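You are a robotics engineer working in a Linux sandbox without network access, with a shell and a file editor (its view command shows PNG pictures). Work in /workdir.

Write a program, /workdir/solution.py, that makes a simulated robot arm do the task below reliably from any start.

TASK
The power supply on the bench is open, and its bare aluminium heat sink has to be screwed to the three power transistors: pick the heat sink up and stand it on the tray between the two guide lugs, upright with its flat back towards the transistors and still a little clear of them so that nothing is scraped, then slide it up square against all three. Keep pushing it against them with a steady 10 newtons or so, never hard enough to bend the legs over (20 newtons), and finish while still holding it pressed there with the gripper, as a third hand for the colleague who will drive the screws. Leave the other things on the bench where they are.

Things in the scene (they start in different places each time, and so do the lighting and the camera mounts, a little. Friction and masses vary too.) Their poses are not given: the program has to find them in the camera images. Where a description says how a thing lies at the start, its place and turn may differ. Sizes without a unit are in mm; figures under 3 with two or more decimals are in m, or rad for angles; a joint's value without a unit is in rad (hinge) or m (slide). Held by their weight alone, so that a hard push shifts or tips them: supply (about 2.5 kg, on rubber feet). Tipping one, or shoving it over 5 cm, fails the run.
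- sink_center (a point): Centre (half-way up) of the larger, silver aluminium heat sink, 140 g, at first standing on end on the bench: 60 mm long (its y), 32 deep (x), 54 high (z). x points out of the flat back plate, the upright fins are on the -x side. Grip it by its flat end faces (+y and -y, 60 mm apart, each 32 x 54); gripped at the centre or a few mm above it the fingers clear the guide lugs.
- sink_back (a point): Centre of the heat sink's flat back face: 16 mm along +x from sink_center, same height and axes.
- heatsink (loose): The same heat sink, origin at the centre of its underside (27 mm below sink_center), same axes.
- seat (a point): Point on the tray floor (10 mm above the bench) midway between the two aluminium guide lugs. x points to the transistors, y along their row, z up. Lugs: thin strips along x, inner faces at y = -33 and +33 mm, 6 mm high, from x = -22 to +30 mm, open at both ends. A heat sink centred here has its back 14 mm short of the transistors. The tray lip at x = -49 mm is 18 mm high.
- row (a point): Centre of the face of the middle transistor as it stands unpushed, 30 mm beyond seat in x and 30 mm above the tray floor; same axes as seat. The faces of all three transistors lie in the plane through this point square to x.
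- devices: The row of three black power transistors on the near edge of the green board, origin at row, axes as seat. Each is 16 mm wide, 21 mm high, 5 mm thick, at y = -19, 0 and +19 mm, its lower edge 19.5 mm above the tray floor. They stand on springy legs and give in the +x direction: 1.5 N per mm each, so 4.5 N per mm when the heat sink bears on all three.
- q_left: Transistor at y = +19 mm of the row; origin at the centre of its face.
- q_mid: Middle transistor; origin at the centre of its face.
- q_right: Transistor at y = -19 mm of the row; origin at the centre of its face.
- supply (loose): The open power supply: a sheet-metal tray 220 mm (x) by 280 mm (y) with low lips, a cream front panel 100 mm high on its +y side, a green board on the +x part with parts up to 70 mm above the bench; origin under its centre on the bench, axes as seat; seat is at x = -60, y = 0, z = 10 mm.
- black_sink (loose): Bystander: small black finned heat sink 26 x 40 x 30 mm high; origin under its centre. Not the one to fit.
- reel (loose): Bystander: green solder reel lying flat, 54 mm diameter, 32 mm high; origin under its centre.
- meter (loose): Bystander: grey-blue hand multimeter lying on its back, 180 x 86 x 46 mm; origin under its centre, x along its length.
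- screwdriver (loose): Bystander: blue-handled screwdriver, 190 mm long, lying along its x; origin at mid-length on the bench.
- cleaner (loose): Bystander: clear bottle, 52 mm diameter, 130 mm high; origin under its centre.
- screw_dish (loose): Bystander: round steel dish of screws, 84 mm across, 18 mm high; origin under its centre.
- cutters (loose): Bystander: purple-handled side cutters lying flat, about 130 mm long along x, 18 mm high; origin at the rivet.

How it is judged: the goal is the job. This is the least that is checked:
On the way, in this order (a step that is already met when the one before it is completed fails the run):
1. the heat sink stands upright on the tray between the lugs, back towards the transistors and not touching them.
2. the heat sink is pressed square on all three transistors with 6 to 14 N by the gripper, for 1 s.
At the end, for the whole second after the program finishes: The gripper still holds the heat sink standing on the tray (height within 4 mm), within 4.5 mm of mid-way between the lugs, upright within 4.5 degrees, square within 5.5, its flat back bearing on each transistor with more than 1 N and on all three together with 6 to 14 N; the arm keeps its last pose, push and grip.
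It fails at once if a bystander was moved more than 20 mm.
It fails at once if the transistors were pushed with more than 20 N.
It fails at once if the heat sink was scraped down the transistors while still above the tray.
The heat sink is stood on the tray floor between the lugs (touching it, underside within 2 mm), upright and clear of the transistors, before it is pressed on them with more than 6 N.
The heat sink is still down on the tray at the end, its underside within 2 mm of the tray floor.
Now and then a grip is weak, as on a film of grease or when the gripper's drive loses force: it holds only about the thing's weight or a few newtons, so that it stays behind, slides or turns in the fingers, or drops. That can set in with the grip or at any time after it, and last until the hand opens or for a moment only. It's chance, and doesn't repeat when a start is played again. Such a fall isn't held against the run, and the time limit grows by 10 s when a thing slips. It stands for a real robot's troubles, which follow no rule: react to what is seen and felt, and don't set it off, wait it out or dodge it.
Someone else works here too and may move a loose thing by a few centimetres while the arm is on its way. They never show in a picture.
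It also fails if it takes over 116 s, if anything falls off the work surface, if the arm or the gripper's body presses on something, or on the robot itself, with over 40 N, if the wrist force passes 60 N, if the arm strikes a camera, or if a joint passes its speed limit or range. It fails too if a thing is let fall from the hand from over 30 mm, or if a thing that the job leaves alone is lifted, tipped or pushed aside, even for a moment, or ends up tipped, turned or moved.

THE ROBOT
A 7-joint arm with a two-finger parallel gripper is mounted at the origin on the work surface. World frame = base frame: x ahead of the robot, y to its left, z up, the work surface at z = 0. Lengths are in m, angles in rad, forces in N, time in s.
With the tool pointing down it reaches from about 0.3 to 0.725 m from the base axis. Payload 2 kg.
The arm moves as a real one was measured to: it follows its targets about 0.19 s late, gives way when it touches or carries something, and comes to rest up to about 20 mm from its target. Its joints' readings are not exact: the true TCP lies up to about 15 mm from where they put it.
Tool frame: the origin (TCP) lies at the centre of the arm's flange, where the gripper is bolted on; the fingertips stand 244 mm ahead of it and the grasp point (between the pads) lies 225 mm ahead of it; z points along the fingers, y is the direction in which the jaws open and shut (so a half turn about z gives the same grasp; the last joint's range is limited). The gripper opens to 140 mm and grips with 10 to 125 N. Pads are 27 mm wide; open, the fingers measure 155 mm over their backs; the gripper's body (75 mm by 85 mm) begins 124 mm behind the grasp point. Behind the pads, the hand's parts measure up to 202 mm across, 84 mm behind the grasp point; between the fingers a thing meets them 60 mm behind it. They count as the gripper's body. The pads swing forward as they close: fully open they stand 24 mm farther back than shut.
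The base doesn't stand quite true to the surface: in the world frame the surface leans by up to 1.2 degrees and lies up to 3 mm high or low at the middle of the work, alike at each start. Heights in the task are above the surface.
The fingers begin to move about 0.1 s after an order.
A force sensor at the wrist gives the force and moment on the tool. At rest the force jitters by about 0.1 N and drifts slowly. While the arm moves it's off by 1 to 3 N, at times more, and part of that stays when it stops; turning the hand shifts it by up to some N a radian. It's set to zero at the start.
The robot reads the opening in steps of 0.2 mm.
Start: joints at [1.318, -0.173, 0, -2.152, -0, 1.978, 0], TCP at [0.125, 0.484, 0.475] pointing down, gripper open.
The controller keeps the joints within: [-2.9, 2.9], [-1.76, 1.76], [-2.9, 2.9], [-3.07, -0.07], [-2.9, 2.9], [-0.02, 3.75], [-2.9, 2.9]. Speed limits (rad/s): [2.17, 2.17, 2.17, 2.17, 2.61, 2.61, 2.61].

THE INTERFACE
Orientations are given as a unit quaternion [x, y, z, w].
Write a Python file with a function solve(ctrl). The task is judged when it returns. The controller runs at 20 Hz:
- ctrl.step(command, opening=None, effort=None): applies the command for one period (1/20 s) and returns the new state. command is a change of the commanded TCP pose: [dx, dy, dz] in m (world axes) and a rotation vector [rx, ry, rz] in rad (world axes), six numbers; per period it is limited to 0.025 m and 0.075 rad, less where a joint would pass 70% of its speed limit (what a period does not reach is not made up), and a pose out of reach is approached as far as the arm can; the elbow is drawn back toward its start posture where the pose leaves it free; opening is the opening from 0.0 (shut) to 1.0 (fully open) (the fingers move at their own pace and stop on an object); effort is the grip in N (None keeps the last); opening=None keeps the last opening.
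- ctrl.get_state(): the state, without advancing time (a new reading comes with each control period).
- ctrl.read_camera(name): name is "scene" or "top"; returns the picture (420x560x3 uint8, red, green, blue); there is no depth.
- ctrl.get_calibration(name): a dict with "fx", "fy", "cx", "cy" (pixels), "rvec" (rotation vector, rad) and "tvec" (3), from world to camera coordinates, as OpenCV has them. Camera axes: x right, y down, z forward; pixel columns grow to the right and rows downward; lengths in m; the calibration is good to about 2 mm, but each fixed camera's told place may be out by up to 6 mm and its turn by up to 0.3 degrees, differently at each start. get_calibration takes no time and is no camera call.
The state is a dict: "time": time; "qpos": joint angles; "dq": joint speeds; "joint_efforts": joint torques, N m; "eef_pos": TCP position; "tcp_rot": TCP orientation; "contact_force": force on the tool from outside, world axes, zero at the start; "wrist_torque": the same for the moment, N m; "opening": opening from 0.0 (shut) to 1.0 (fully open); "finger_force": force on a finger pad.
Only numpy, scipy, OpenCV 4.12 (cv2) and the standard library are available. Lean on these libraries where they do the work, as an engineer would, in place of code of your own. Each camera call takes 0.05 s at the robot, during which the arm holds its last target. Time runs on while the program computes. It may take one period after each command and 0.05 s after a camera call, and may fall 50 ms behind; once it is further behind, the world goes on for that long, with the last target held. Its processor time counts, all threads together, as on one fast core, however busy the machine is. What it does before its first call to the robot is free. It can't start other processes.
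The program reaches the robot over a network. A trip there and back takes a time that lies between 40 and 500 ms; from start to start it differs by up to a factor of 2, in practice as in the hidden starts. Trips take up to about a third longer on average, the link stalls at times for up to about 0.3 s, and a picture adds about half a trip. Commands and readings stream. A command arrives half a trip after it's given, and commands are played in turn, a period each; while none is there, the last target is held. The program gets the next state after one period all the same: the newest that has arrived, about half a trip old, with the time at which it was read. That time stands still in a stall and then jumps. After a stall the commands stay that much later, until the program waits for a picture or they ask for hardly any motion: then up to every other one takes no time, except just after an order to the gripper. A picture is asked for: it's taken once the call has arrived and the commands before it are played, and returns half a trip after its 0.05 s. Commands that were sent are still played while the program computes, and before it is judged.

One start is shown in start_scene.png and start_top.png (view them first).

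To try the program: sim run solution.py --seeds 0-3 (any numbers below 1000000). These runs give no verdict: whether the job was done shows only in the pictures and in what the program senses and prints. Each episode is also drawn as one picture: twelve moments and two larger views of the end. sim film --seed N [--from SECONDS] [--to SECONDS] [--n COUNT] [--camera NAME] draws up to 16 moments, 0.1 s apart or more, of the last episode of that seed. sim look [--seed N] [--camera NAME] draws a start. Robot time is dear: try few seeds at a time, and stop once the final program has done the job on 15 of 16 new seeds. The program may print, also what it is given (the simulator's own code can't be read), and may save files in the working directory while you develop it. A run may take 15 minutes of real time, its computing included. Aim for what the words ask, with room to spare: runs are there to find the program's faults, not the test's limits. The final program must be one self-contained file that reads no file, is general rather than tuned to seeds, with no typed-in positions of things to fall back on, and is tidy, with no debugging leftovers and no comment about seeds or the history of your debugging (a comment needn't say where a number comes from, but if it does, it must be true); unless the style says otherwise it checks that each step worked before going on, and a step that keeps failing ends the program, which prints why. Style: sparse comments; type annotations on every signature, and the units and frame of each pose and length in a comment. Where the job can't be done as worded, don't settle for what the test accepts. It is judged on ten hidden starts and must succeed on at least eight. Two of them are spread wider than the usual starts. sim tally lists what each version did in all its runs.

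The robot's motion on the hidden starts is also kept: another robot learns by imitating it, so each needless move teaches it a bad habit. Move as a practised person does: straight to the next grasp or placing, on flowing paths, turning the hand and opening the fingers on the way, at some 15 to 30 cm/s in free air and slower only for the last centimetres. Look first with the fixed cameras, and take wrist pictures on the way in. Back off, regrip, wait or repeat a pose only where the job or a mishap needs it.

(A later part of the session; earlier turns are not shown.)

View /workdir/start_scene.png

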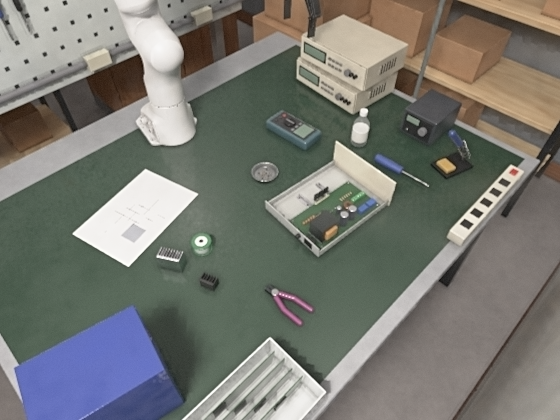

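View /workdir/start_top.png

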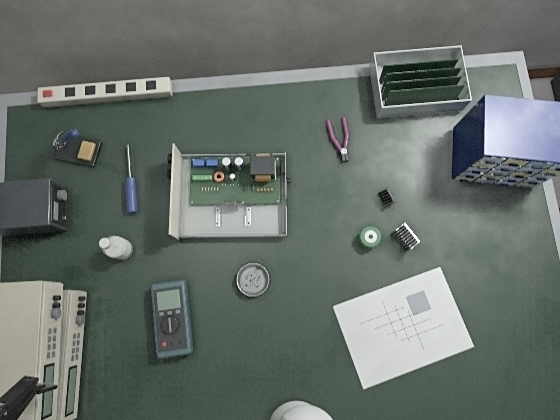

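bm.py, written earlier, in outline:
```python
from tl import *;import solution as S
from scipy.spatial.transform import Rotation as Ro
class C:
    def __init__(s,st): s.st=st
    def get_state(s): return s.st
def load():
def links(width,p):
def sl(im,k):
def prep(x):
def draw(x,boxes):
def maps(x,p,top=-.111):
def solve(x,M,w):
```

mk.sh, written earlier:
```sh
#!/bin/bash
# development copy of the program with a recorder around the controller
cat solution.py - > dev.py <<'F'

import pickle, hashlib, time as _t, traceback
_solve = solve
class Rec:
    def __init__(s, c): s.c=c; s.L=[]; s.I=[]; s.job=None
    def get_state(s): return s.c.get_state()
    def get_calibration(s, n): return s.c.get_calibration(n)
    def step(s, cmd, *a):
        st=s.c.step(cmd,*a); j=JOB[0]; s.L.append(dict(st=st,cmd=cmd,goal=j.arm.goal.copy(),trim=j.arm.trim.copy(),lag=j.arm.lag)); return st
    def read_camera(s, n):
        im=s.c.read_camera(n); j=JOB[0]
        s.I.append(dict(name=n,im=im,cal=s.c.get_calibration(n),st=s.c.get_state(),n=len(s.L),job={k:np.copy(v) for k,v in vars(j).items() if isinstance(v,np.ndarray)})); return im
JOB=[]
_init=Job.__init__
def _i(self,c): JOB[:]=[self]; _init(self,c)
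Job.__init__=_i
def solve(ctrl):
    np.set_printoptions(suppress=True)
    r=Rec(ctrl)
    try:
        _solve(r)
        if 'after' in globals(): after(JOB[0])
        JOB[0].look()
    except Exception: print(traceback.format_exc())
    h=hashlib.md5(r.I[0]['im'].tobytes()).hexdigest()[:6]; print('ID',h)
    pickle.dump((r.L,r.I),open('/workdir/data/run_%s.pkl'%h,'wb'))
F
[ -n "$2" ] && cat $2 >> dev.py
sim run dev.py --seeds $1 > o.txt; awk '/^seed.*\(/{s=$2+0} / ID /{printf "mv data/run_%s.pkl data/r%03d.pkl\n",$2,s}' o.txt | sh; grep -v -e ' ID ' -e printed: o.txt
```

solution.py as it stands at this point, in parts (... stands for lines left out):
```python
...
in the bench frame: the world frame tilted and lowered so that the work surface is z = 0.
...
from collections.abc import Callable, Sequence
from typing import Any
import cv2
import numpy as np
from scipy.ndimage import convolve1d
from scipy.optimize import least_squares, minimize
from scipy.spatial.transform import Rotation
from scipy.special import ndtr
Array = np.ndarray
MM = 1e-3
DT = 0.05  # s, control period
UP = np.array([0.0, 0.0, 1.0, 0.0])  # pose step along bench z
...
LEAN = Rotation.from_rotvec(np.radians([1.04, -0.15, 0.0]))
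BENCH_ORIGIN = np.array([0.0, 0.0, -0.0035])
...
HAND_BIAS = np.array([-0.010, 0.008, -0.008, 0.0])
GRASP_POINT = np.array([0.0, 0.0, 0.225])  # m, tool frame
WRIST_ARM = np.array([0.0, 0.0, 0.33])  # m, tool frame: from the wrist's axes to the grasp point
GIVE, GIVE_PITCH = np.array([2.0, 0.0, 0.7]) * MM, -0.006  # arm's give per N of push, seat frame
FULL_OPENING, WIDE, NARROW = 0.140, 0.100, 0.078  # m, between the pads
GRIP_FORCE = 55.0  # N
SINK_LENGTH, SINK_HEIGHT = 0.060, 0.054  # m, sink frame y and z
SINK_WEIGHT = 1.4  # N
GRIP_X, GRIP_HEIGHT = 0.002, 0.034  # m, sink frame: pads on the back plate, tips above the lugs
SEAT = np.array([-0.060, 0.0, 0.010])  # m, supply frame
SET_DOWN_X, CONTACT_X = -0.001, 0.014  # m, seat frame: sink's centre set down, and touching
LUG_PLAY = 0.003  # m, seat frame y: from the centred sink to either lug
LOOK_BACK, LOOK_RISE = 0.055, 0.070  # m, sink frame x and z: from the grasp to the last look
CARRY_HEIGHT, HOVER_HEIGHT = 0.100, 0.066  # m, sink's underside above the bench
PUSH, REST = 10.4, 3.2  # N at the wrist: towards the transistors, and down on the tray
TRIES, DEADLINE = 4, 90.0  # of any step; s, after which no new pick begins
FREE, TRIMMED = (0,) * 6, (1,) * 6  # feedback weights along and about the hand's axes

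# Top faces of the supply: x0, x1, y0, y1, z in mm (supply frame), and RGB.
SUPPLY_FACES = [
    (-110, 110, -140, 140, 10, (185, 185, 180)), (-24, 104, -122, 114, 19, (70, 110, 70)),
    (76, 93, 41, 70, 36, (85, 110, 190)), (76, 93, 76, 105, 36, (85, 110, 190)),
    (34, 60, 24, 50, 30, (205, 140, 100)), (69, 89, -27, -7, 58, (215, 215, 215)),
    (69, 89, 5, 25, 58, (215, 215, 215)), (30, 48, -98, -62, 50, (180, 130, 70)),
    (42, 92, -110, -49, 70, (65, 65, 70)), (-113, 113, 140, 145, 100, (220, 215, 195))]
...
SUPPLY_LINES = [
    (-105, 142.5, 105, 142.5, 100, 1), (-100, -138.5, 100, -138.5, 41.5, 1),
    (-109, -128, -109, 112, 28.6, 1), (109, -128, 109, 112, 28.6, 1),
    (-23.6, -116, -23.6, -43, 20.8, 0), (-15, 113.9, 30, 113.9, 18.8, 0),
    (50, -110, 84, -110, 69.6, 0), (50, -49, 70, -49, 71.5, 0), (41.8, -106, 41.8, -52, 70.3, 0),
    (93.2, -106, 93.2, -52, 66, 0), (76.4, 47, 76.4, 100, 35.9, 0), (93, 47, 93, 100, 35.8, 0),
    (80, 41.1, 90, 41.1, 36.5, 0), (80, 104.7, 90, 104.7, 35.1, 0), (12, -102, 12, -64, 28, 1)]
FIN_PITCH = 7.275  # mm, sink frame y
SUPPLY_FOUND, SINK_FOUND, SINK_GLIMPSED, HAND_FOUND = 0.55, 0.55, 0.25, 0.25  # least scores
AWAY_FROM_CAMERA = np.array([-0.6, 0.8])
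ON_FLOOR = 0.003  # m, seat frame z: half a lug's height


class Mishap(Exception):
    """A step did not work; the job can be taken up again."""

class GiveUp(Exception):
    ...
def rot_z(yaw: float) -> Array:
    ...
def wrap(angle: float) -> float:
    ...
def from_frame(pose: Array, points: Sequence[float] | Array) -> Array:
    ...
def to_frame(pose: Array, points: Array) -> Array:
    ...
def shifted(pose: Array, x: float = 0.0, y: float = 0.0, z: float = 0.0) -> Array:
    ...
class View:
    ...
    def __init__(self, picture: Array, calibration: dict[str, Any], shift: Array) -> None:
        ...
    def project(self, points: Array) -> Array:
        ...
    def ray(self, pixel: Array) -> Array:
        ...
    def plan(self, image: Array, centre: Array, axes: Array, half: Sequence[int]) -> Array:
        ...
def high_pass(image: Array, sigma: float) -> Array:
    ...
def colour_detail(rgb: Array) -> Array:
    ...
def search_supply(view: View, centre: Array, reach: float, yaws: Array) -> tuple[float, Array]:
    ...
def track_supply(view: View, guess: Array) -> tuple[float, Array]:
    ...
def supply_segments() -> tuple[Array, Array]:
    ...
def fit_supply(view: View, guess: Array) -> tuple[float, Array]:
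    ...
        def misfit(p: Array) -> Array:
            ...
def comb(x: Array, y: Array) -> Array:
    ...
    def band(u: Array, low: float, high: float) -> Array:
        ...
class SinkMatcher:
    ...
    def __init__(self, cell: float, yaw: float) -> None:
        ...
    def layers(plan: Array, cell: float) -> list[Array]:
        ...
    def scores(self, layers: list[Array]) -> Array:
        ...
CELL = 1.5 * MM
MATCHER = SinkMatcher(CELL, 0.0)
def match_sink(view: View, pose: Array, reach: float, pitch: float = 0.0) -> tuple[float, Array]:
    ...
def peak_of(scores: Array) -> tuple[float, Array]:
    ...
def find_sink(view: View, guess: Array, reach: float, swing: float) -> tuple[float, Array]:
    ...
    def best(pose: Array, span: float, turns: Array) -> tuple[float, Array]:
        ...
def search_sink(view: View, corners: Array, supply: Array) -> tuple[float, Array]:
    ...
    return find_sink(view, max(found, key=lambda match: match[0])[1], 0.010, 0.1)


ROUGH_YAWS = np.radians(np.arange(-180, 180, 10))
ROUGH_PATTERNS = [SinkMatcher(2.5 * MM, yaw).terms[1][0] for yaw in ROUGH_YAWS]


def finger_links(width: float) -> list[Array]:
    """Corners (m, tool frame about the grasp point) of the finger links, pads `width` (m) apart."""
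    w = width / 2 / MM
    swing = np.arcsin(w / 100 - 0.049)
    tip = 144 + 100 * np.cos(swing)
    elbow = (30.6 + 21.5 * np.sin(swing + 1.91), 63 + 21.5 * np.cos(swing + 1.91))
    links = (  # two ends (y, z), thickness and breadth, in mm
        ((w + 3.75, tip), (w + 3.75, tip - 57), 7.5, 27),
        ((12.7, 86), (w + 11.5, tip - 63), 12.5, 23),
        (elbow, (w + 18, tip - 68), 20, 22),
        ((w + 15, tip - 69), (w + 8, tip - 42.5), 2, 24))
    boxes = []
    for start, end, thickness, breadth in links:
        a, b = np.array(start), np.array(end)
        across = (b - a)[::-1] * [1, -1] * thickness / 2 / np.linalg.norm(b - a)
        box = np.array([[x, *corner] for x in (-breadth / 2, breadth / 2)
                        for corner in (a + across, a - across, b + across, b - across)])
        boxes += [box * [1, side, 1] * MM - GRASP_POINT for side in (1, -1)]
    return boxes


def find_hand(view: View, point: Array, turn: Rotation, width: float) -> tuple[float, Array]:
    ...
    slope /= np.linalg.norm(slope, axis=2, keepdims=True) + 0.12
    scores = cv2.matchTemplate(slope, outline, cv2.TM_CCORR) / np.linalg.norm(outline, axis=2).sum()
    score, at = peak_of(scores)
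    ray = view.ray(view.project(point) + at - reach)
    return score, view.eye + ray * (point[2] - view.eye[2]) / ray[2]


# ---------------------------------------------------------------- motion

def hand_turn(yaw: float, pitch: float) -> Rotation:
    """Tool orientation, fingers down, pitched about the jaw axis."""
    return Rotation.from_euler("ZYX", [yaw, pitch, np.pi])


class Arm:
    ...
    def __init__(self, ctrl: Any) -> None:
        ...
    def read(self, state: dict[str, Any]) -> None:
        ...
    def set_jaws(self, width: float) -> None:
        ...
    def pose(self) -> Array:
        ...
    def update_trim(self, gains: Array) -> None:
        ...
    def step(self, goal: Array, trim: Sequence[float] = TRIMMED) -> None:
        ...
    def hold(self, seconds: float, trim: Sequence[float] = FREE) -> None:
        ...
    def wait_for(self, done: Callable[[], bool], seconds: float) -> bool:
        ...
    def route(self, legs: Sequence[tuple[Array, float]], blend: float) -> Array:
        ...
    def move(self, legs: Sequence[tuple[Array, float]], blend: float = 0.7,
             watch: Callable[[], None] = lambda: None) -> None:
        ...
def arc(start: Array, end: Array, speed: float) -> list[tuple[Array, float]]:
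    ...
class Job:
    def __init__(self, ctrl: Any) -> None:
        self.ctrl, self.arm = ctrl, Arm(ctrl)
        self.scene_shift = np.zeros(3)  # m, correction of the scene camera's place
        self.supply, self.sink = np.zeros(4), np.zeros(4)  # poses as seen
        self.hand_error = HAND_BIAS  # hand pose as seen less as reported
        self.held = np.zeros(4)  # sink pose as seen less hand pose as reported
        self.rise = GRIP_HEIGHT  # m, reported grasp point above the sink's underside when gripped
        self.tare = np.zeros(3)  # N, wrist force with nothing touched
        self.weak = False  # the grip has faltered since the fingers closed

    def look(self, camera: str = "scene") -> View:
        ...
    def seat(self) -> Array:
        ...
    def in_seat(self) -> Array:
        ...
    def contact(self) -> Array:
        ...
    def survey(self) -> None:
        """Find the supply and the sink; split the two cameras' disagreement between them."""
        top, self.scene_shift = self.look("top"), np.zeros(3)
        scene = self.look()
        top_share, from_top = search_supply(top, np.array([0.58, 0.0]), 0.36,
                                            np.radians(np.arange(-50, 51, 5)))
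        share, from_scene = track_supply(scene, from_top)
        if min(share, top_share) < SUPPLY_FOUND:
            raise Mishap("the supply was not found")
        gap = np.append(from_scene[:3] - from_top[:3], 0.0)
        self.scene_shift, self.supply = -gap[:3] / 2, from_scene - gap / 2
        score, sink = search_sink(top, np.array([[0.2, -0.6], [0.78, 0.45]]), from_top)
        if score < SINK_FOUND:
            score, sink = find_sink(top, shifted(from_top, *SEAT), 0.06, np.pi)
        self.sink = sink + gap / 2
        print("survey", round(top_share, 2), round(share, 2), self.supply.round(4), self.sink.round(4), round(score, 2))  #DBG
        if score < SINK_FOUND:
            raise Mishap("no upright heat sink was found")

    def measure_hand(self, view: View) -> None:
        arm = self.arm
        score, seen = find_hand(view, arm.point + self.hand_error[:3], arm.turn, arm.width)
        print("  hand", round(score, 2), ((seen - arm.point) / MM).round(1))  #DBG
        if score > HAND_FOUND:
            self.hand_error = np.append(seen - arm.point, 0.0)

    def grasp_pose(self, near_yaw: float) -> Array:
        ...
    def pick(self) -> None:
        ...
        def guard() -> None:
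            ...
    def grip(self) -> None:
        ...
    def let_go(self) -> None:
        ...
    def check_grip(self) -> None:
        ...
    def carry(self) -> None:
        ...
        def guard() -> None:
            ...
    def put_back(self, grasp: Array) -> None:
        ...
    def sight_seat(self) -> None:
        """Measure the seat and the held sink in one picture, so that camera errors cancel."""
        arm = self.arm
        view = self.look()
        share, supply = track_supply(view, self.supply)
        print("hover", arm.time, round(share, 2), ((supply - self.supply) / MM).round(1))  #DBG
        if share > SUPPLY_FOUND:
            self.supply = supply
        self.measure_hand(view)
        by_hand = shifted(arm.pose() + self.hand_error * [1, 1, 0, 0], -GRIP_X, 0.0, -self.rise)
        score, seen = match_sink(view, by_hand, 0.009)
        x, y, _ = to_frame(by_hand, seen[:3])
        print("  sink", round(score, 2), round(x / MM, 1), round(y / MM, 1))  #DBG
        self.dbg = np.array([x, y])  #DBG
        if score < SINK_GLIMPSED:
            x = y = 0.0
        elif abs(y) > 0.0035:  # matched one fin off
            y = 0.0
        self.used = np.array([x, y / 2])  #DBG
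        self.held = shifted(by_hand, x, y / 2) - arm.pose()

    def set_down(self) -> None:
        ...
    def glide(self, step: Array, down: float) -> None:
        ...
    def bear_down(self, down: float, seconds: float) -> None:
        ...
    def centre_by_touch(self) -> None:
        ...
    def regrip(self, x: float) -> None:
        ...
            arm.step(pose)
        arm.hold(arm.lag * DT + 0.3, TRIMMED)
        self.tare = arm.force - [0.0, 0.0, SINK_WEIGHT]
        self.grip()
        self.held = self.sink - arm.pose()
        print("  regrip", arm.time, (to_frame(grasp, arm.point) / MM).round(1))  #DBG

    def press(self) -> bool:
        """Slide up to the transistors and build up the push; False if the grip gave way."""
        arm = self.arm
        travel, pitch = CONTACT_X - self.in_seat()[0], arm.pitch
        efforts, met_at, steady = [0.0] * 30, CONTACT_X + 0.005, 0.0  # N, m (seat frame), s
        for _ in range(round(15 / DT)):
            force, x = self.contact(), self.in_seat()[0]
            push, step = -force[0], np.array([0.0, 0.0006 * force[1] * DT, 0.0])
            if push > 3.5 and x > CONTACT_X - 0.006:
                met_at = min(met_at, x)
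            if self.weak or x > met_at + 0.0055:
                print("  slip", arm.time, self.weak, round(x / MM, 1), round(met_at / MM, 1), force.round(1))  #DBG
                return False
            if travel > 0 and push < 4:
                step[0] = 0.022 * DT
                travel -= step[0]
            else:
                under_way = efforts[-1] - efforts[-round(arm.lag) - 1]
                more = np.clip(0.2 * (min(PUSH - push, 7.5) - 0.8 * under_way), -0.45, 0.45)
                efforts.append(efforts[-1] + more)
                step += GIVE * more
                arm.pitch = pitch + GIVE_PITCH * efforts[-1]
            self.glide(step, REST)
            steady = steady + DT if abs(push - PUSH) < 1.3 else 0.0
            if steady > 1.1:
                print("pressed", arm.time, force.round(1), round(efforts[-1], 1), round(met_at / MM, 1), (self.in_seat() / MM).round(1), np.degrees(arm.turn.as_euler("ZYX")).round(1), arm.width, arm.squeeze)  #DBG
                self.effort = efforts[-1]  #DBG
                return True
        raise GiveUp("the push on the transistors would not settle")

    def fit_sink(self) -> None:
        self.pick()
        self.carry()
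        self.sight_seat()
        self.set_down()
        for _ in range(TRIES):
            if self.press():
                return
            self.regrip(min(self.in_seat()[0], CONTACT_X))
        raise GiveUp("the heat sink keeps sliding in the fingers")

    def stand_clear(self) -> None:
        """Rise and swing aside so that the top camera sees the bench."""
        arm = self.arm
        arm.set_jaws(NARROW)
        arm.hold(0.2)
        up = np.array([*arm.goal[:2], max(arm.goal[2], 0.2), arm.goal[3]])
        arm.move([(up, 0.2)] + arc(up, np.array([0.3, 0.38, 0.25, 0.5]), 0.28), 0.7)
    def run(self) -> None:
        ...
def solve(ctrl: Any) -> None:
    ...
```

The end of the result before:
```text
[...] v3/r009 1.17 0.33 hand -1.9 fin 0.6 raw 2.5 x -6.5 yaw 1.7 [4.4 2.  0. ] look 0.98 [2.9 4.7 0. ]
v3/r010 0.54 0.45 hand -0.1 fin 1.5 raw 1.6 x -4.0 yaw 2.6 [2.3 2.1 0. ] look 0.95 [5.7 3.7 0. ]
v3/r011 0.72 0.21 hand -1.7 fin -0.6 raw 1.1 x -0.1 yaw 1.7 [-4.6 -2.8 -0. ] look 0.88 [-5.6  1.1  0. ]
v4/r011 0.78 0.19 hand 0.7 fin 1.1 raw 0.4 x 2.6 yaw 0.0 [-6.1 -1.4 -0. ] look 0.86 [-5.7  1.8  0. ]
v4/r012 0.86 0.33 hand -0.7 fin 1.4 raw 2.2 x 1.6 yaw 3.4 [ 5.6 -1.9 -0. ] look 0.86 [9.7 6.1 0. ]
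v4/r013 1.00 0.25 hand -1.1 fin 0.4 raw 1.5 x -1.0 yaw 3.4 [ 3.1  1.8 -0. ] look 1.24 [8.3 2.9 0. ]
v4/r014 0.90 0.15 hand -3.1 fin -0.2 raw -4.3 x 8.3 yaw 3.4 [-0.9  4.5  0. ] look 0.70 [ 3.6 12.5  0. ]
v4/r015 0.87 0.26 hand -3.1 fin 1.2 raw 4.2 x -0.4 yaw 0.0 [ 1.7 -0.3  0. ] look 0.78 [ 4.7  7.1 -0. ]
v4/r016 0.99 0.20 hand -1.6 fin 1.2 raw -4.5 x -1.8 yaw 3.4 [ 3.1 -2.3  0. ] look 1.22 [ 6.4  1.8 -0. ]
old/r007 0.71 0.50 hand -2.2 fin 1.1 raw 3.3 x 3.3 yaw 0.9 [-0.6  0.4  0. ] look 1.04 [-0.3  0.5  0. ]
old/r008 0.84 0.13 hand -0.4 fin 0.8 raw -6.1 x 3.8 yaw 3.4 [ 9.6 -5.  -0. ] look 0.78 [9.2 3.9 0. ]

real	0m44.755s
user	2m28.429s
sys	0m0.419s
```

```bash
cd /workdir; cat > bm3.py <<'E'
from bm import *
X,LK=load();p=np.load('data/p.npy');W=dict(grey=1,diff=1,knuckle=1)
for nm,G in(('look',LK),('hover',X)):
  [prep(x) for x in G]
  for ax in range(3):
    r=[]
    for d in np.arange(-4,4.1,1):
        t=0
        for x in G:
            R0=x['a'].turn;b=np.arctan2(x['a'].point[1],x['a'].point[0]);x['a'].turn=Ro.from_rotvec(S.rot_z(b)[:,ax]*np.radians(d))*R0;t+=solve(x,maps(x,p),W)[0];x['a'].turn=R0
        r.append(t/len(G)*100)
    print(nm,ax,np.array(r))
for f in sorted(glob.glob('data/v[3-9]/*')):
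    L,I=pickle.load(open(f,'rb'));sd=int(f[-7:-4]);J=I[-1]['job']
    if sd==2 or len(I)<6: continue
    seat=S.shifted(J['supply'],*S.SEAT);n=I[-2]['n'];e=len(L)-(345 if 'v3' in f and sd in(3,4) else 0);ar=[A(l['st']) for l in L[n:e]]
    y=np.array([S.to_frame(seat,a.point+a.turn.apply([0,0,a.point[2]-.013]))[1] for a in ar]);k=y.argmax();k2=k+y[k:].argmin();yw=lambda a:np.degrees(a.turn.as_euler('ZYX')[0]-seat[3])
    M=lambda a,b:np.mean([l['st']['wrist_torque'][2] for l in L[a:b]])
    print(f,'gap %.1f yaw %.1f %.1f | press yaw %.1f dMz %.3f y %.1f'%((y[k]-y[k2])*1e3,yw(ar[k]),yw(ar[k2]),yw(ar[0]),M(n-15,n)-M(I[-3]['n']+10,I[-3]['n']+35),(y[0]-(y[k]+y[k2])/2)*1e3))
E
python3 bm3.py
```

```text
look 0 [80.9 90.6 97.3 98.1 94.8 86.4 77.5 69.7 63.4]
look 1 [82.8 87.  90.8 93.1 94.8 94.1 90.4 86.7 82.5]
look 2 [74.8 78.9 84.5 90.2 94.8 98.1 99.7 97.7 94.2]
hover 0 [75.4 79.9 83.9 86.9 88.1 87.5 85.6 82.3 79.2]
hover 1 [68.2 76.  82.9 87.  88.1 85.1 78.8 71.6 64.9]
hover 2 [75.6 79.6 83.1 86.3 88.1 88.1 86.9 84.3 80.5]
data/v3/r003.pkl gap 6.5 yaw -0.5 -1.1 | press yaw -1.3 dMz -0.003 y -2.9
data/v3/r004.pkl gap 6.5 yaw -0.4 -1.0 | press yaw -1.3 dMz -0.010 y -1.9
data/v3/r005.pkl gap 6.5 yaw -1.3 -2.3 | press yaw -1.4 dMz 0.017 y 0.4
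data/v3/r006.pkl gap 6.3 yaw -1.4 -2.3 | press yaw -1.4 dMz -0.045 y 2.5
data/v3/r007.pkl gap 5.7 yaw -1.3 -2.4 | press yaw -1.2 dMz 0.069 y -2.5
data/v3/r008.pkl gap 6.3 yaw -0.7 -1.3 | press yaw -1.1 dMz -0.024 y 2.8
data/v3/r009.pkl gap 6.3 yaw -1.6 -2.2 | press yaw -1.3 dMz 0.194 y -2.6
data/v3/r010.pkl gap 6.1 yaw -1.3 -2.2 | press yaw -1.3 dMz 0.051 y -2.2
data/v3/r011.pkl gap 6.6 yaw -0.2 -1.8 | press yaw -0.6 dMz -0.041 y -6.8
data/v4/r011.pkl gap 6.7 yaw -0.2 -0.9 | press yaw 0.1 dMz -0.009 y 2.2
data/v4/r012.pkl gap 6.6 yaw -0.1 -1.2 | press yaw -0.2 dMz -0.091 y 0.4
data/v4/r013.pkl gap 5.7 yaw 0.5 0.0 | press yaw 0.3 dMz -0.065 y -0.2
data/v4/r014.pkl gap 7.0 yaw 0.0 -1.2 | press yaw -0.2 dMz -0.080 y 0.6
data/v4/r015.pkl gap 6.7 yaw -0.3 -1.2 | press yaw -0.1 dMz -0.100 y 3.1
data/v4/r016.pkl gap 4.6 yaw 0.3 0.3 | press yaw 0.0 dMz -0.163 y 1.0
```

```bash
cd /workdir; cat > pr.py <<'E'
import sys;from bm import *
for sd in sys.argv[1:]:
    L,I=pickle.load(open('data/r%03d.pkl'%int(sd),'rb'));J=I[-1]['job'];seat=S.shifted(J['supply'],*S.SEAT);pr=len(I)>=6 and I[-1]['n']>I[-2]['n'] and I[-2]['name']=='scene' and I[-2]['job']['in_hand'].any()
    a0,a1=(I[-3]['n'],I[-2]['n']) if pr else (I[-2]['n'],len(L));ar=[A(l['st']) for l in L[a0:a1]];t=[a.time for a in ar];Rz=S.rot_z(seat[3])
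    f=np.array([S.to_frame(seat,a.point+J['hand_error'][:3]+a.turn.apply(J['in_hand'])) for a in ar])*1e3;e=np.degrees([a.turn.as_euler('ZYX') for a in ar]);e[:,0]-=np.degrees(seat[3]);e[:,2]=e[:,2]%360-180
    ser=[('foot',t,f.clip(-6,25)),('z',t,f[:,2].clip(-2,4)),('yaw pitch roll',t,e),('F',t,np.array([a.force for a in ar])@Rz),('w sq',t,[[a.width*1e3,a.squeeze] for a in ar])]
    plot(ser,'pics/p%s.png'%sd,W=900,H=190)
cv2.imwrite('pics/p.png',np.hstack([cv2.imread('pics/p%s.png'%s) for s in sys.argv[1:]]))
E
python3 pr.py 13 14
```

View /workdir/pics/p.png

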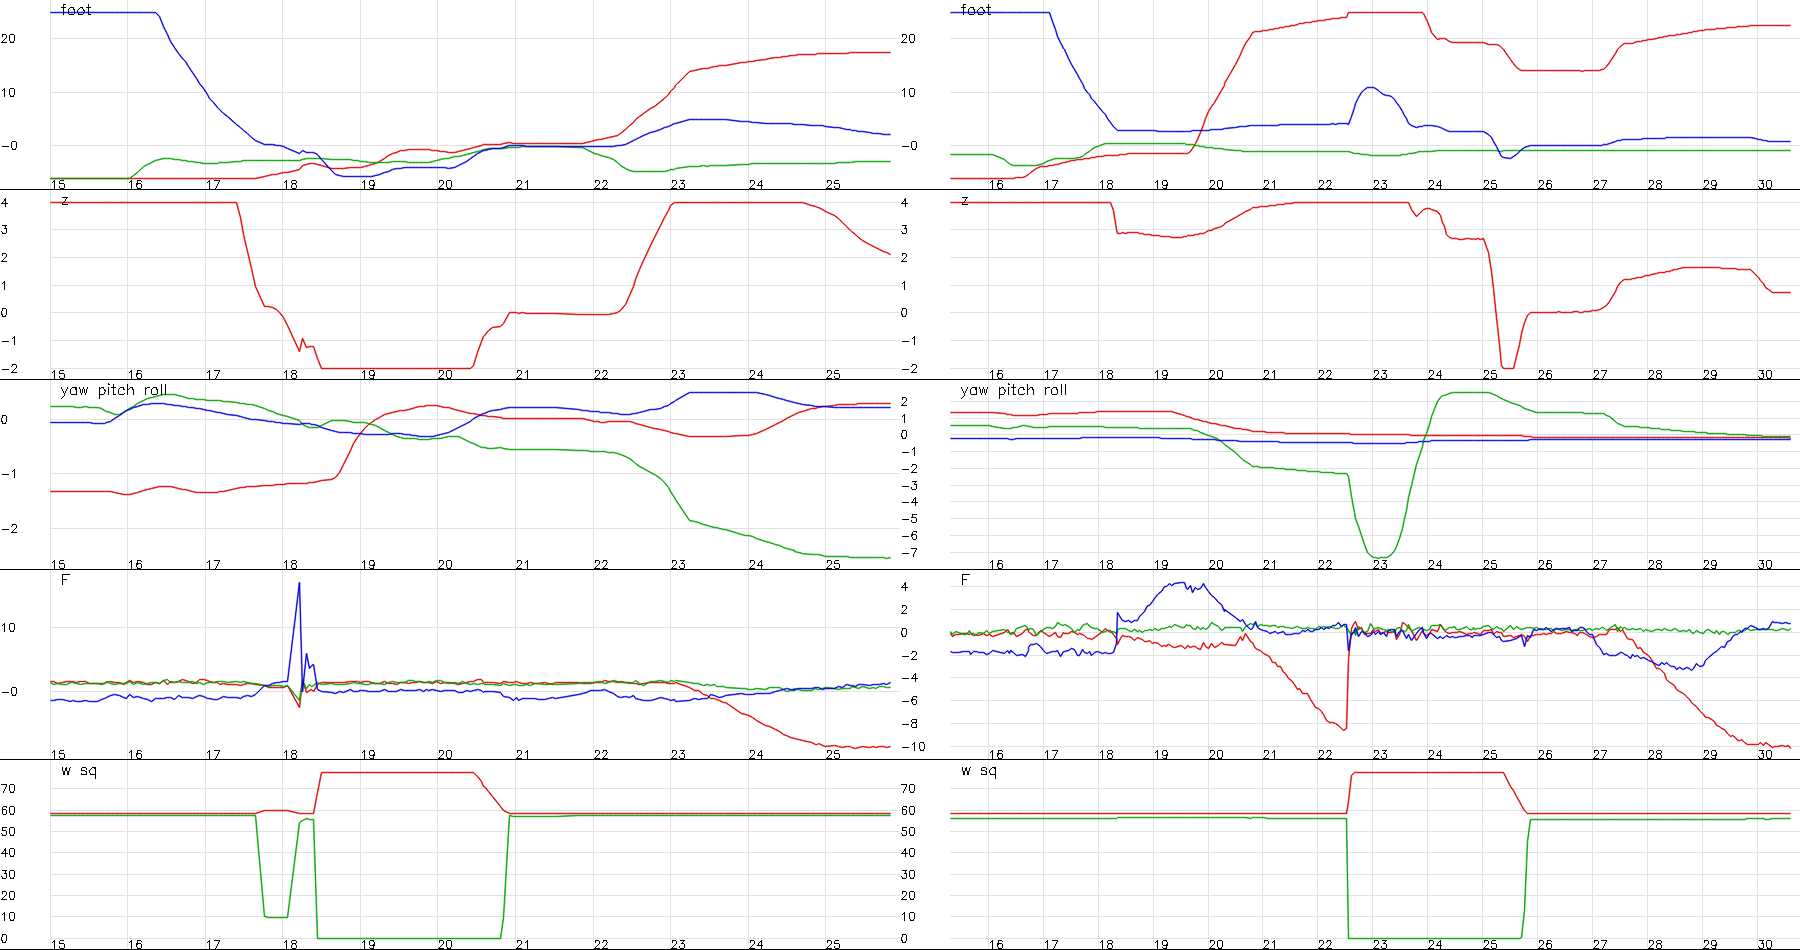

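```bash
cd /workdir; python3 - <<'E'
s=open('solution.py').read()
def R(a,b):
    global s
    assert a in s,a
    s=s.replace(a,b)
def between(a,b,new):
    global s
    i=s.index(a);j=s.index(b,i);s=s[:i]+new+s[j:]
R("-8.4, -2.0])","-8.4, -25.0])")
between("def finger_links(","# ---------------------------------------------------------------- motion",'''def finger_parts(width: float, side: float) -> list[Array]:
    """Boxes of one finger, the bright knuckle last: corners (m, tool axes, from the grasp point).

    The pads are `width` (m) apart; `side` is the sign of the finger's y.
    """
    w = width / 2 / MM
    swing = np.arcsin(w / 100 - 0.049)
    tip = 138 + 100 * np.cos(swing)
    elbow, knuckle = (np.array([np.sin(swing + a), np.cos(swing + a)]) for a in (1.91, 0.86))
    parts = (  # two ends (y, z from the flange), thickness and breadth, in mm
        ((w + 3.75, tip), (w + 3.75, tip - 60), 7.5, 27),
        ((12.7, 77), (w + 12.5, tip - 60), 12.5, 26),
        ((30.6, 61) + 21.5 * elbow, (w + 18, tip - 71), 20, 21),
        ((w + 15, tip - 69), (w + 8, tip - 36.5), 4, 19),
        ((33, 62) - 4 * knuckle, (33, 62) + 36 * knuckle, 4, 7))
    boxes = []
    for start, end, thickness, breadth in parts:
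        a, b = np.array(start), np.array(end)
        across = (b - a)[::-1] * [1, -1] * thickness / 2 / np.linalg.norm(b - a)
        box = np.array([[x, *corner] for x in (-breadth / 2, breadth / 2)
                        for corner in (a + across, a - across, b + across, b - across)])
        boxes.append(box * [1, side, 1] * MM - GRASP_POINT)
    return boxes


def slope(image: Array, soft: float = 0.0) -> Array:
    """The image's gradient; with `soft`, steeper slopes than that count much alike."""
    gradient = np.dstack(np.gradient(image))
    return gradient / (np.linalg.norm(gradient, axis=2, keepdims=True) + soft) if soft else gradient


def find_hand(view: View, empty: View, point: Array, turn: Rotation,
              width: float) -> tuple[float, Array]:
    """Score and place (m) of the grasp point as seen near `point`, at the same height.

    `empty` is a picture from the same camera without the hand.
    """
    half, reach, fine = 45, 10, 4  # pixels, pixels, subdivisions of a pixel
    wrist, middle = view.project(point + turn.apply([[0, 0, -0.111], [0, 0, -0.051]]))
    middle = np.round(middle)

    def draw(boxes: list[Array]) -> Array:
        canvas = np.zeros(((2 * half + 1) * fine,) * 2, np.uint8)
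        for box in boxes:
            corners = (view.project(point + turn.apply(box)) - middle + half + 0.5) * fine - 0.5
            cv2.fillConvexPoly(canvas, cv2.convexHull(np.int32(corners * 16)), 255, cv2.LINE_8, 4)
        small = cv2.resize(canvas, (2 * half + 1,) * 2, interpolation=cv2.INTER_AREA)
        return cv2.GaussianBlur(small / np.float32(255), (0, 0), 0.5)

    far = 1.0 if turn.apply([0, 1, 0]) @ (point - view.eye) > 0 else -1.0
    *near_links, knuckle = finger_parts(width, -far)
    grid = np.dstack(np.meshgrid(*[np.arange(-half, half + 1)] * 2)) + middle
    in_sight = (grid - wrist) @ (middle - wrist) > 0
    if width < SINK_LENGTH + 0.003:  # the held sink hides the far pad
        block = [[x, far * y, z] for x in (-18, 18) for y in (-8, 30) for z in (-24, 30)]
        in_sight &= draw([np.array(block) * MM]) < 0.5
    outline = slope(draw(near_links + finger_parts(width, far)[:-1])) * in_sight[..., None]

    now, before = (np.log(cv2.getRectSubPix(v.rgb, (2 * (half + reach) + 1,) * 2, tuple(middle))
                          + 20) for v in (view, empty))
    change = now - before
    lighter = change.mean(2)
    tint = np.linalg.norm(cv2.GaussianBlur(change[..., ::2] - change[..., 1:2], (0, 0), 0.6), axis=2)
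    new = np.tanh(np.hypot(tint / 0.12, np.maximum(lighter / 0.3, -lighter / 0.7)))
    scores = (cv2.matchTemplate(slope(now.mean(2), 0.12), slope(draw([knuckle])) - outline,
                                cv2.TM_CCORR)
              + cv2.matchTemplate(slope(cv2.GaussianBlur(new, (0, 0), 0.5), 0.2), outline,
                                  cv2.TM_CCORR))
    score, at = peak_of(scores / (2 * np.linalg.norm(outline, axis=2).sum()))
    ray = view.ray(view.project(point) + at - reach)
    return score, view.eye + ray * (point[2] - view.eye[2]) / ray[2]


''')
R("find_hand(view, arm.point + self.hand_error[:3], arm.turn, arm.width)","find_hand(view, self.empty, arm.point, arm.turn, arm.width)")
R("        self.weak = False  #","        self.empty: View | None = None  # scene picture with the hand out of the way\n        self.weak = False  #")
R("        scene = self.look()\n","        self.empty = scene = self.look()\n")
R("0.55, 0.55, 0.25, 0.25 ","0.55, 0.55, 0.25, 0.2 ")
R("        y -= np.round(y / (FIN_PITCH * MM)) * FIN_PITCH * MM\n","        y -= np.round((y - FIN_LEAD) / (FIN_PITCH * MM)) * FIN_PITCH * MM\n")
R("else 0.0, y / 2)","else 0.0, 0.6 * y)");R("np.array([x, y / 2])","np.array([x, 0.6 * y])")
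R("FIN_PITCH = 7.275  # mm, sink frame y\n","FIN_PITCH = 7.275  # mm, sink frame y\nFIN_LEAD = 0.002  # m, sink frame y: mean of the held sink's place by its fins less by the fingers\n")
R("np.array([2.0, 0.0, 0.7]) * MM, -0.0055","np.array([2.0, 0.0, 0.4]) * MM, -0.006")
R("PUSH, REST = 10.4, 3.2","PUSH, REST = 10.5, 4.5")
R('''        self.in_hand = arm.turn.inv().apply(self.sink[:3] - self.hand_error[:3] - arm.point)
''','''        self.in_hand = arm.turn.inv().apply(self.sink[:3] - self.hand_error[:3] - arm.point)
        for _ in range(round(3 / DT)):
            if self.contact()[2] > 3.0:
                break
            self.glide(np.array([0.0, 0.0, -0.004 * DT]), REST)
''')
between("    def press(self)","    def fit_sink(",'''    def press(self) -> bool:
        """Slide up to the transistors and build up the push; False if the grip gave way."""
        arm = self.arm
        x, _, floor = self.in_seat()
        travel, met_at = CONTACT_X - x, CONTACT_X + 0.009  # m, seat frame x
        efforts, steady = [0.0] * 30, 0.0  # N asked of the arm's give, s
        for _ in range(round(15 / DT)):
            force, (x, _, z) = self.contact(), self.in_seat()
            push, step = -force[0], np.array([0.0, 0.0006 * force[1] * DT, 0.0])
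            if push > 3.5 and x > CONTACT_X - 0.008:
                met_at = min(met_at, x)
            if self.weak or x > met_at + 0.0055:
                print("  slip", arm.time, self.weak, round(x / MM, 1), round(met_at / MM, 1), force.round(1))  #DBG
                for _ in range(10):
                    self.lean_in(-0.14 * max(push - 2.0, 0.0), np.zeros(3), REST)
                return False
            down = REST + 4.0 * max((z - floor) / MM - 0.7, 0.0)
            if travel > 0 and push < 4:
                # The wrist gives before the elbow does, so lead with the elbow.
                step[0] = 0.022 * DT
                travel -= step[0]
                arm.pitch += 1.2 * step[0]
                self.glide(step, max(down, min(force[2], 8.0)))
            else:
                under_way = efforts[-1] - efforts[-round(arm.lag) - 1]
                more = np.clip(0.2 * (min(PUSH - push, 7.5) - 0.8 * under_way), -0.45, 0.45)
                efforts.append(efforts[-1] + more)
                self.lean_in(more, step, down)
            steady = steady + DT if abs(push - PUSH) < 1.3 else 0.0
            if steady > 1.1:
                print("pressed", arm.time, force.round(1), round(efforts[-1], 1), round(met_at / MM, 1), (self.in_seat() / MM).round(1), np.degrees(arm.turn.as_euler("ZYX")).round(1), arm.width, arm.squeeze)  #DBG
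                self.effort = efforts[-1]  #DBG
                if x < CONTACT_X - 0.008 or z - floor > 0.002:
                    raise GiveUp("the heat sink is pressed on something, but is not in its place")
                return True
        raise GiveUp("the push on the transistors would not settle")

    def lean_in(self, more: float, step: Array, down: float) -> None:
        """One period of `glide` that also asks for `more` N of push."""
        self.arm.pitch += GIVE_PITCH * more
        self.glide(step + GIVE * more, down)

''')
open('solution.py','w').write(s)
E
./mk.sh 17-22 probe.py; python3 pr.py 17 18
```

View /workdir/pics/p.png

```text
seed 17: ran (33.41 s, 0.18 s of it while the program computed)
  peaks (forces smoothed over 0.04 s; joint_speed as a share of its limit): {'wrist_N': 10.92, 'joint_speed': 0.3}
    survey 0.77 0.87 [ 0.6971  0.049   0.     -0.064 ] [ 0.4301 -0.3628  0.      0.4886] 0.78
      hand 0.57 [2.2 2.7 0. ]
    look 7.0167 0.74 0.76 [ -0.1  -0.4   0.  -15. ] 14.330190884686388
    grip 9.9167 [ 2.2 -2.7  1.1] 0.058596 57.477374291047454 [ 27.9  -0.5 180. ]
    hover 14.2417 0.81 [ 0.2  0.1  0.  -2.6]
      hand 0.58 [-0.3  1.6  0. ]
      sink 0.48 -2.9 3.0
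    landed 17.0333 [ 0.1 -1.3  0.4] [[-4.1, -1.8, 12.4], [-2.1, -1.6, 6.0], [-1.0, -1.4, 1.8], [0.1, -1.3, 0.4]] [ -3.4   0.4 178.9] False
    pressed 21.4167 [-10.1   0.4   4.8] 14.9 14.8 [16.7  1.   0.6] [ -3.8  -0.1 178.7] 0.058596 57.66301731081967
    The heat sink is held against the transistors.
      y err: hand -2.9 sink 0.1
    PROBE [[14.1, 1.7, 0.3], [13.4, -3.9, 0.2]] gap 5.5 centre -1.1
seed 18: ran (34.26 s, 0.2 s of it while the program computed)
  peaks (forces smoothed over 0.04 s; joint_speed as a share of its limit): {'wrist_N': 11.46, 'joint_speed': 0.27}; upsets: ['heatsink was moved 35 mm at 5.9 s']
    survey 0.74 0.87 [ 0.5497  0.0098  0.     -0.2103] [ 0.5494 -0.3469  0.     -1.5758] 0.7
      hand 0.41 [ 5.   8.5 -0. ]
    look 7.3083 0.08 0.68 [ 28.7  16.5   0.  -15. ] 17.296564330776203
    grip 10.25 [-0.2  1.6  4.4] 0.058368 57.489450573921204 [-90.5  -0.1 180. ]
    hover 14.1333 0.77 [ 0.1  0.4  0.  -3.1]
      hand 0.44 [4.5 2.8 0. ]
      sink 0.36 -2.1 0.8
    landed 17.1583 [-1.   0.2 -0.5] [[-2.7, -1.2, 10.6], [-2.5, -0.2, 6.4], [-2.2, 0.3, 3.0], [-1.0, 0.2, -0.5]] [-12.5  -0.  179.7] False
    pressed 22.1667 [-10.2  -0.4   5.2] 16.5 15.7 [18.   1.1 -0.2] [-12.6  -1.  179.6] 0.058368 57.6439243555069
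    The heat sink is held against the transistors.
      y err: hand -1.3 sink -0.6
    PROBE [[14.4, 2.2, -0.5], [13.2, -3.9, -0.6]] gap 6.1 centre -0.9
seed 19: ran (32.72 s, 0.23 s of it while the program computed)
  peaks (forces smoothed over 0.04 s; joint_speed as a share of its limit): {'wrist_N': 11.23, 'joint_speed': 0.28}
    survey 0.9 1.0 [ 0.6148  0.0653  0.     -0.2212] [ 0.4579 -0.2582  0.      0.1245] 0.75
      hand 0.54 [1.2 5.7 0. ]
    look 6.4917 0.59 0.67 [ -3.1   7.2   0.  -30. ] 15.749447725262435
    grip 9.325 [ 0.6 -1.5  3.5] 0.058368 57.61166546260938 [   6.3   -0.2 -179.9]
    hover 13.1417 0.97 [-0.1  0.1  0.  -0. ]
      hand 0.48 [-0.2  5.3 -0. ]
      sink 0.42 1.2 1.4
    landed 16.1583 [1.1 0.1 0. ] [[-0.4, -0.1, 6.9], [0.1, -0.1, 3.7], [0.2, 0.0, 0.8], [1.1, 0.1, 0.0]] [-12.8   0.6 179.8] False
    pressed 20.6167 [-10.7  -0.3   5.5] 15.7 14.6 [16.7  0.7  0.4] [-12.8  -0.4 179.3] 0.058368 57.84503325689002
    The heat sink is held against the transistors.
      y err: hand -1.0 sink 0.4
    PROBE [[13.3, 3.1, 0.1], [13.1, -3.3, 0.2]] gap 6.4 centre -0.1
seed 20: ran (32.88 s, 0.23 s of it while the program computed)
  peaks (forces smoothed over 0.04 s; joint_speed as a share of its limit): {'wrist_N': 11.56, 'joint_speed': 0.65}; upsets: ['heatsink was moved 26 mm at 5.1 s']
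    survey 0.77 0.97 [ 0.6521 -0.0161  0.      0.007 ] [ 0.4894 -0.3043  0.      1.4313] 0.66
      hand 0.52 [5.7 0.8 0. ]
    look 6.6083 0.2 0.73 [-22.6  18.    0.    0. ] 14.574187833583764
    grip 9.6083 [ 1.2 -2.   2.6] 0.058368 57.91670322418213 [ 82.   -0.1 179.9]
    hover 13.2 0.94 [-0.  -0.1  0.   0. ]
      hand 0.49 [ 2.7 -3.2  0. ]
      sink 0.29 2.6 0.9
    landed 15.8917 [ 0.1 -0.3  0.4] [[-1.9, -0.8, 13.6], [-1.1, -0.7, 6.3], [-0.8, -0.4, 3.3], [0.1, -0.3, 0.4]] [   2.1    0.1 -179.9] False
    pressed 20.9083 [-10.3   0.6   5.2] 16.0 15.3 [17.6 -0.5  0.7] [  0.5  -0.4 179.8] 0.058368 57.884652614593506
    The heat sink is held against the transistors.
      y err: hand -0.5 sink 0.4
    PROBE [[14.7, 3.3, 0.4], [14.4, -3.1, 0.6]] gap 6.4 centre 0.1
seed 21: ran (34.94 s, 0.19 s of it while the program computed)
  peaks (forces smoothed over 0.04 s; joint_speed as a share of its limit): {'wrist_N': 11.37, 'joint_speed': 0.27}
    survey 0.87 0.97 [ 0.5283  0.1425  0.     -0.2081] [ 0.5518 -0.3959  0.     -1.0822] 0.82
      hand 0.44 [2.6 7.3 0. ]
    look 7.2833 0.64 0.67 [ 1.2 -1.5  0.   0. ] 15.006383111454928
    grip 10.2583 [0.9 0.8 4.4] 0.058368 55.322181545197964 [-62.   -0.1 179.8]
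    hover 15.15 0.87 [-0.  -0.3  0.  -0.5]
      hand 0.45 [0.1 5.8 0. ]
      sink 0.52 -1.2 2.0
    landed 18.225 [-1.   1.6 -0.6] [[-1.5, -1.0, 10.9], [-1.4, 0.0, 5.9], [-1.7, 1.4, 2.5], [-1.0, 1.6, -0.6]] [ -11.8    0.  -179.8] False
    pressed 23.2583 [-10.1   0.2   5.2] 15.7 14.6 [17.1 -1.  -0.6] [-11.7  -1.4 179.4] 0.058368 55.6622120551765
    The heat sink is held against the transistors.
      y err: hand -2.2 sink -0.1
    PROBE [[12.6, 2.1, -0.8], [11.4, -4.0, -0.8]] gap 6.0 centre -0.9
seed 22: ran (35.62 s, 0.16 s of it while the program computed)
  peaks (forces smoothed over 0.04 s; joint_speed as a share of its limit): {'wrist_N': 11.59, 'joint_speed': 0.57}
    survey 0.87 0.94 [0.6926 0.1629 0.     0.0717] [ 0.4923 -0.2343  0.      1.7403] 0.72
      hand 0.4 [0.5 5.2 0. ]
    look 6.8917 0.57 0.6 [ 0.6  3.1  0.  15. ] 18.083891719353012
    grip 9.9917 [ 1.4 -3.8  2.2] 0.058368 57.89486646652222 [ 99.6  -0.4 179.6]
    hover 14.2583 0.84 [-0.1  0.   0.   1.9]
      hand 0.47 [-0.3 -1.  -0. ]
      sink 0.34 1.3 2.2
    landed 17.025 [-2.7 -1.2  0.4] [[-4.4, -1.8, 11.8], [-3.8, -2.5, 7.0], [-3.5, -2.0, 2.7], [-2.7, -1.2, 0.4]] [   5.9    0.3 -180. ] False
    pressed 22.4667 [-9.9  0.1  4.8] 15.7 17.1 [19.4 -0.   0.7] [  4.2   0.  179.6] 0.058368 58.08925151824951
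    The heat sink is held against the transistors.
      y err: hand -2.0 sink 0.1
    PROBE [[16.4, 2.6, 0.5], [16.3, -4.0, 0.6]] gap 6.7 centre -0.7
seed 17 drawn, picture: /workdir/pics/film_60_17.png
seed 18 drawn, picture: /workdir/pics/film_60_18.png
seed 19 drawn, picture: /workdir/pics/film_60_19.png
seed 20 drawn, picture: /workdir/pics/film_60_20.png
seed 21 drawn, picture: /workdir/pics/film_60_21.png
seed 22 drawn, picture: /workdir/pics/film_60_22.png
6 run
```

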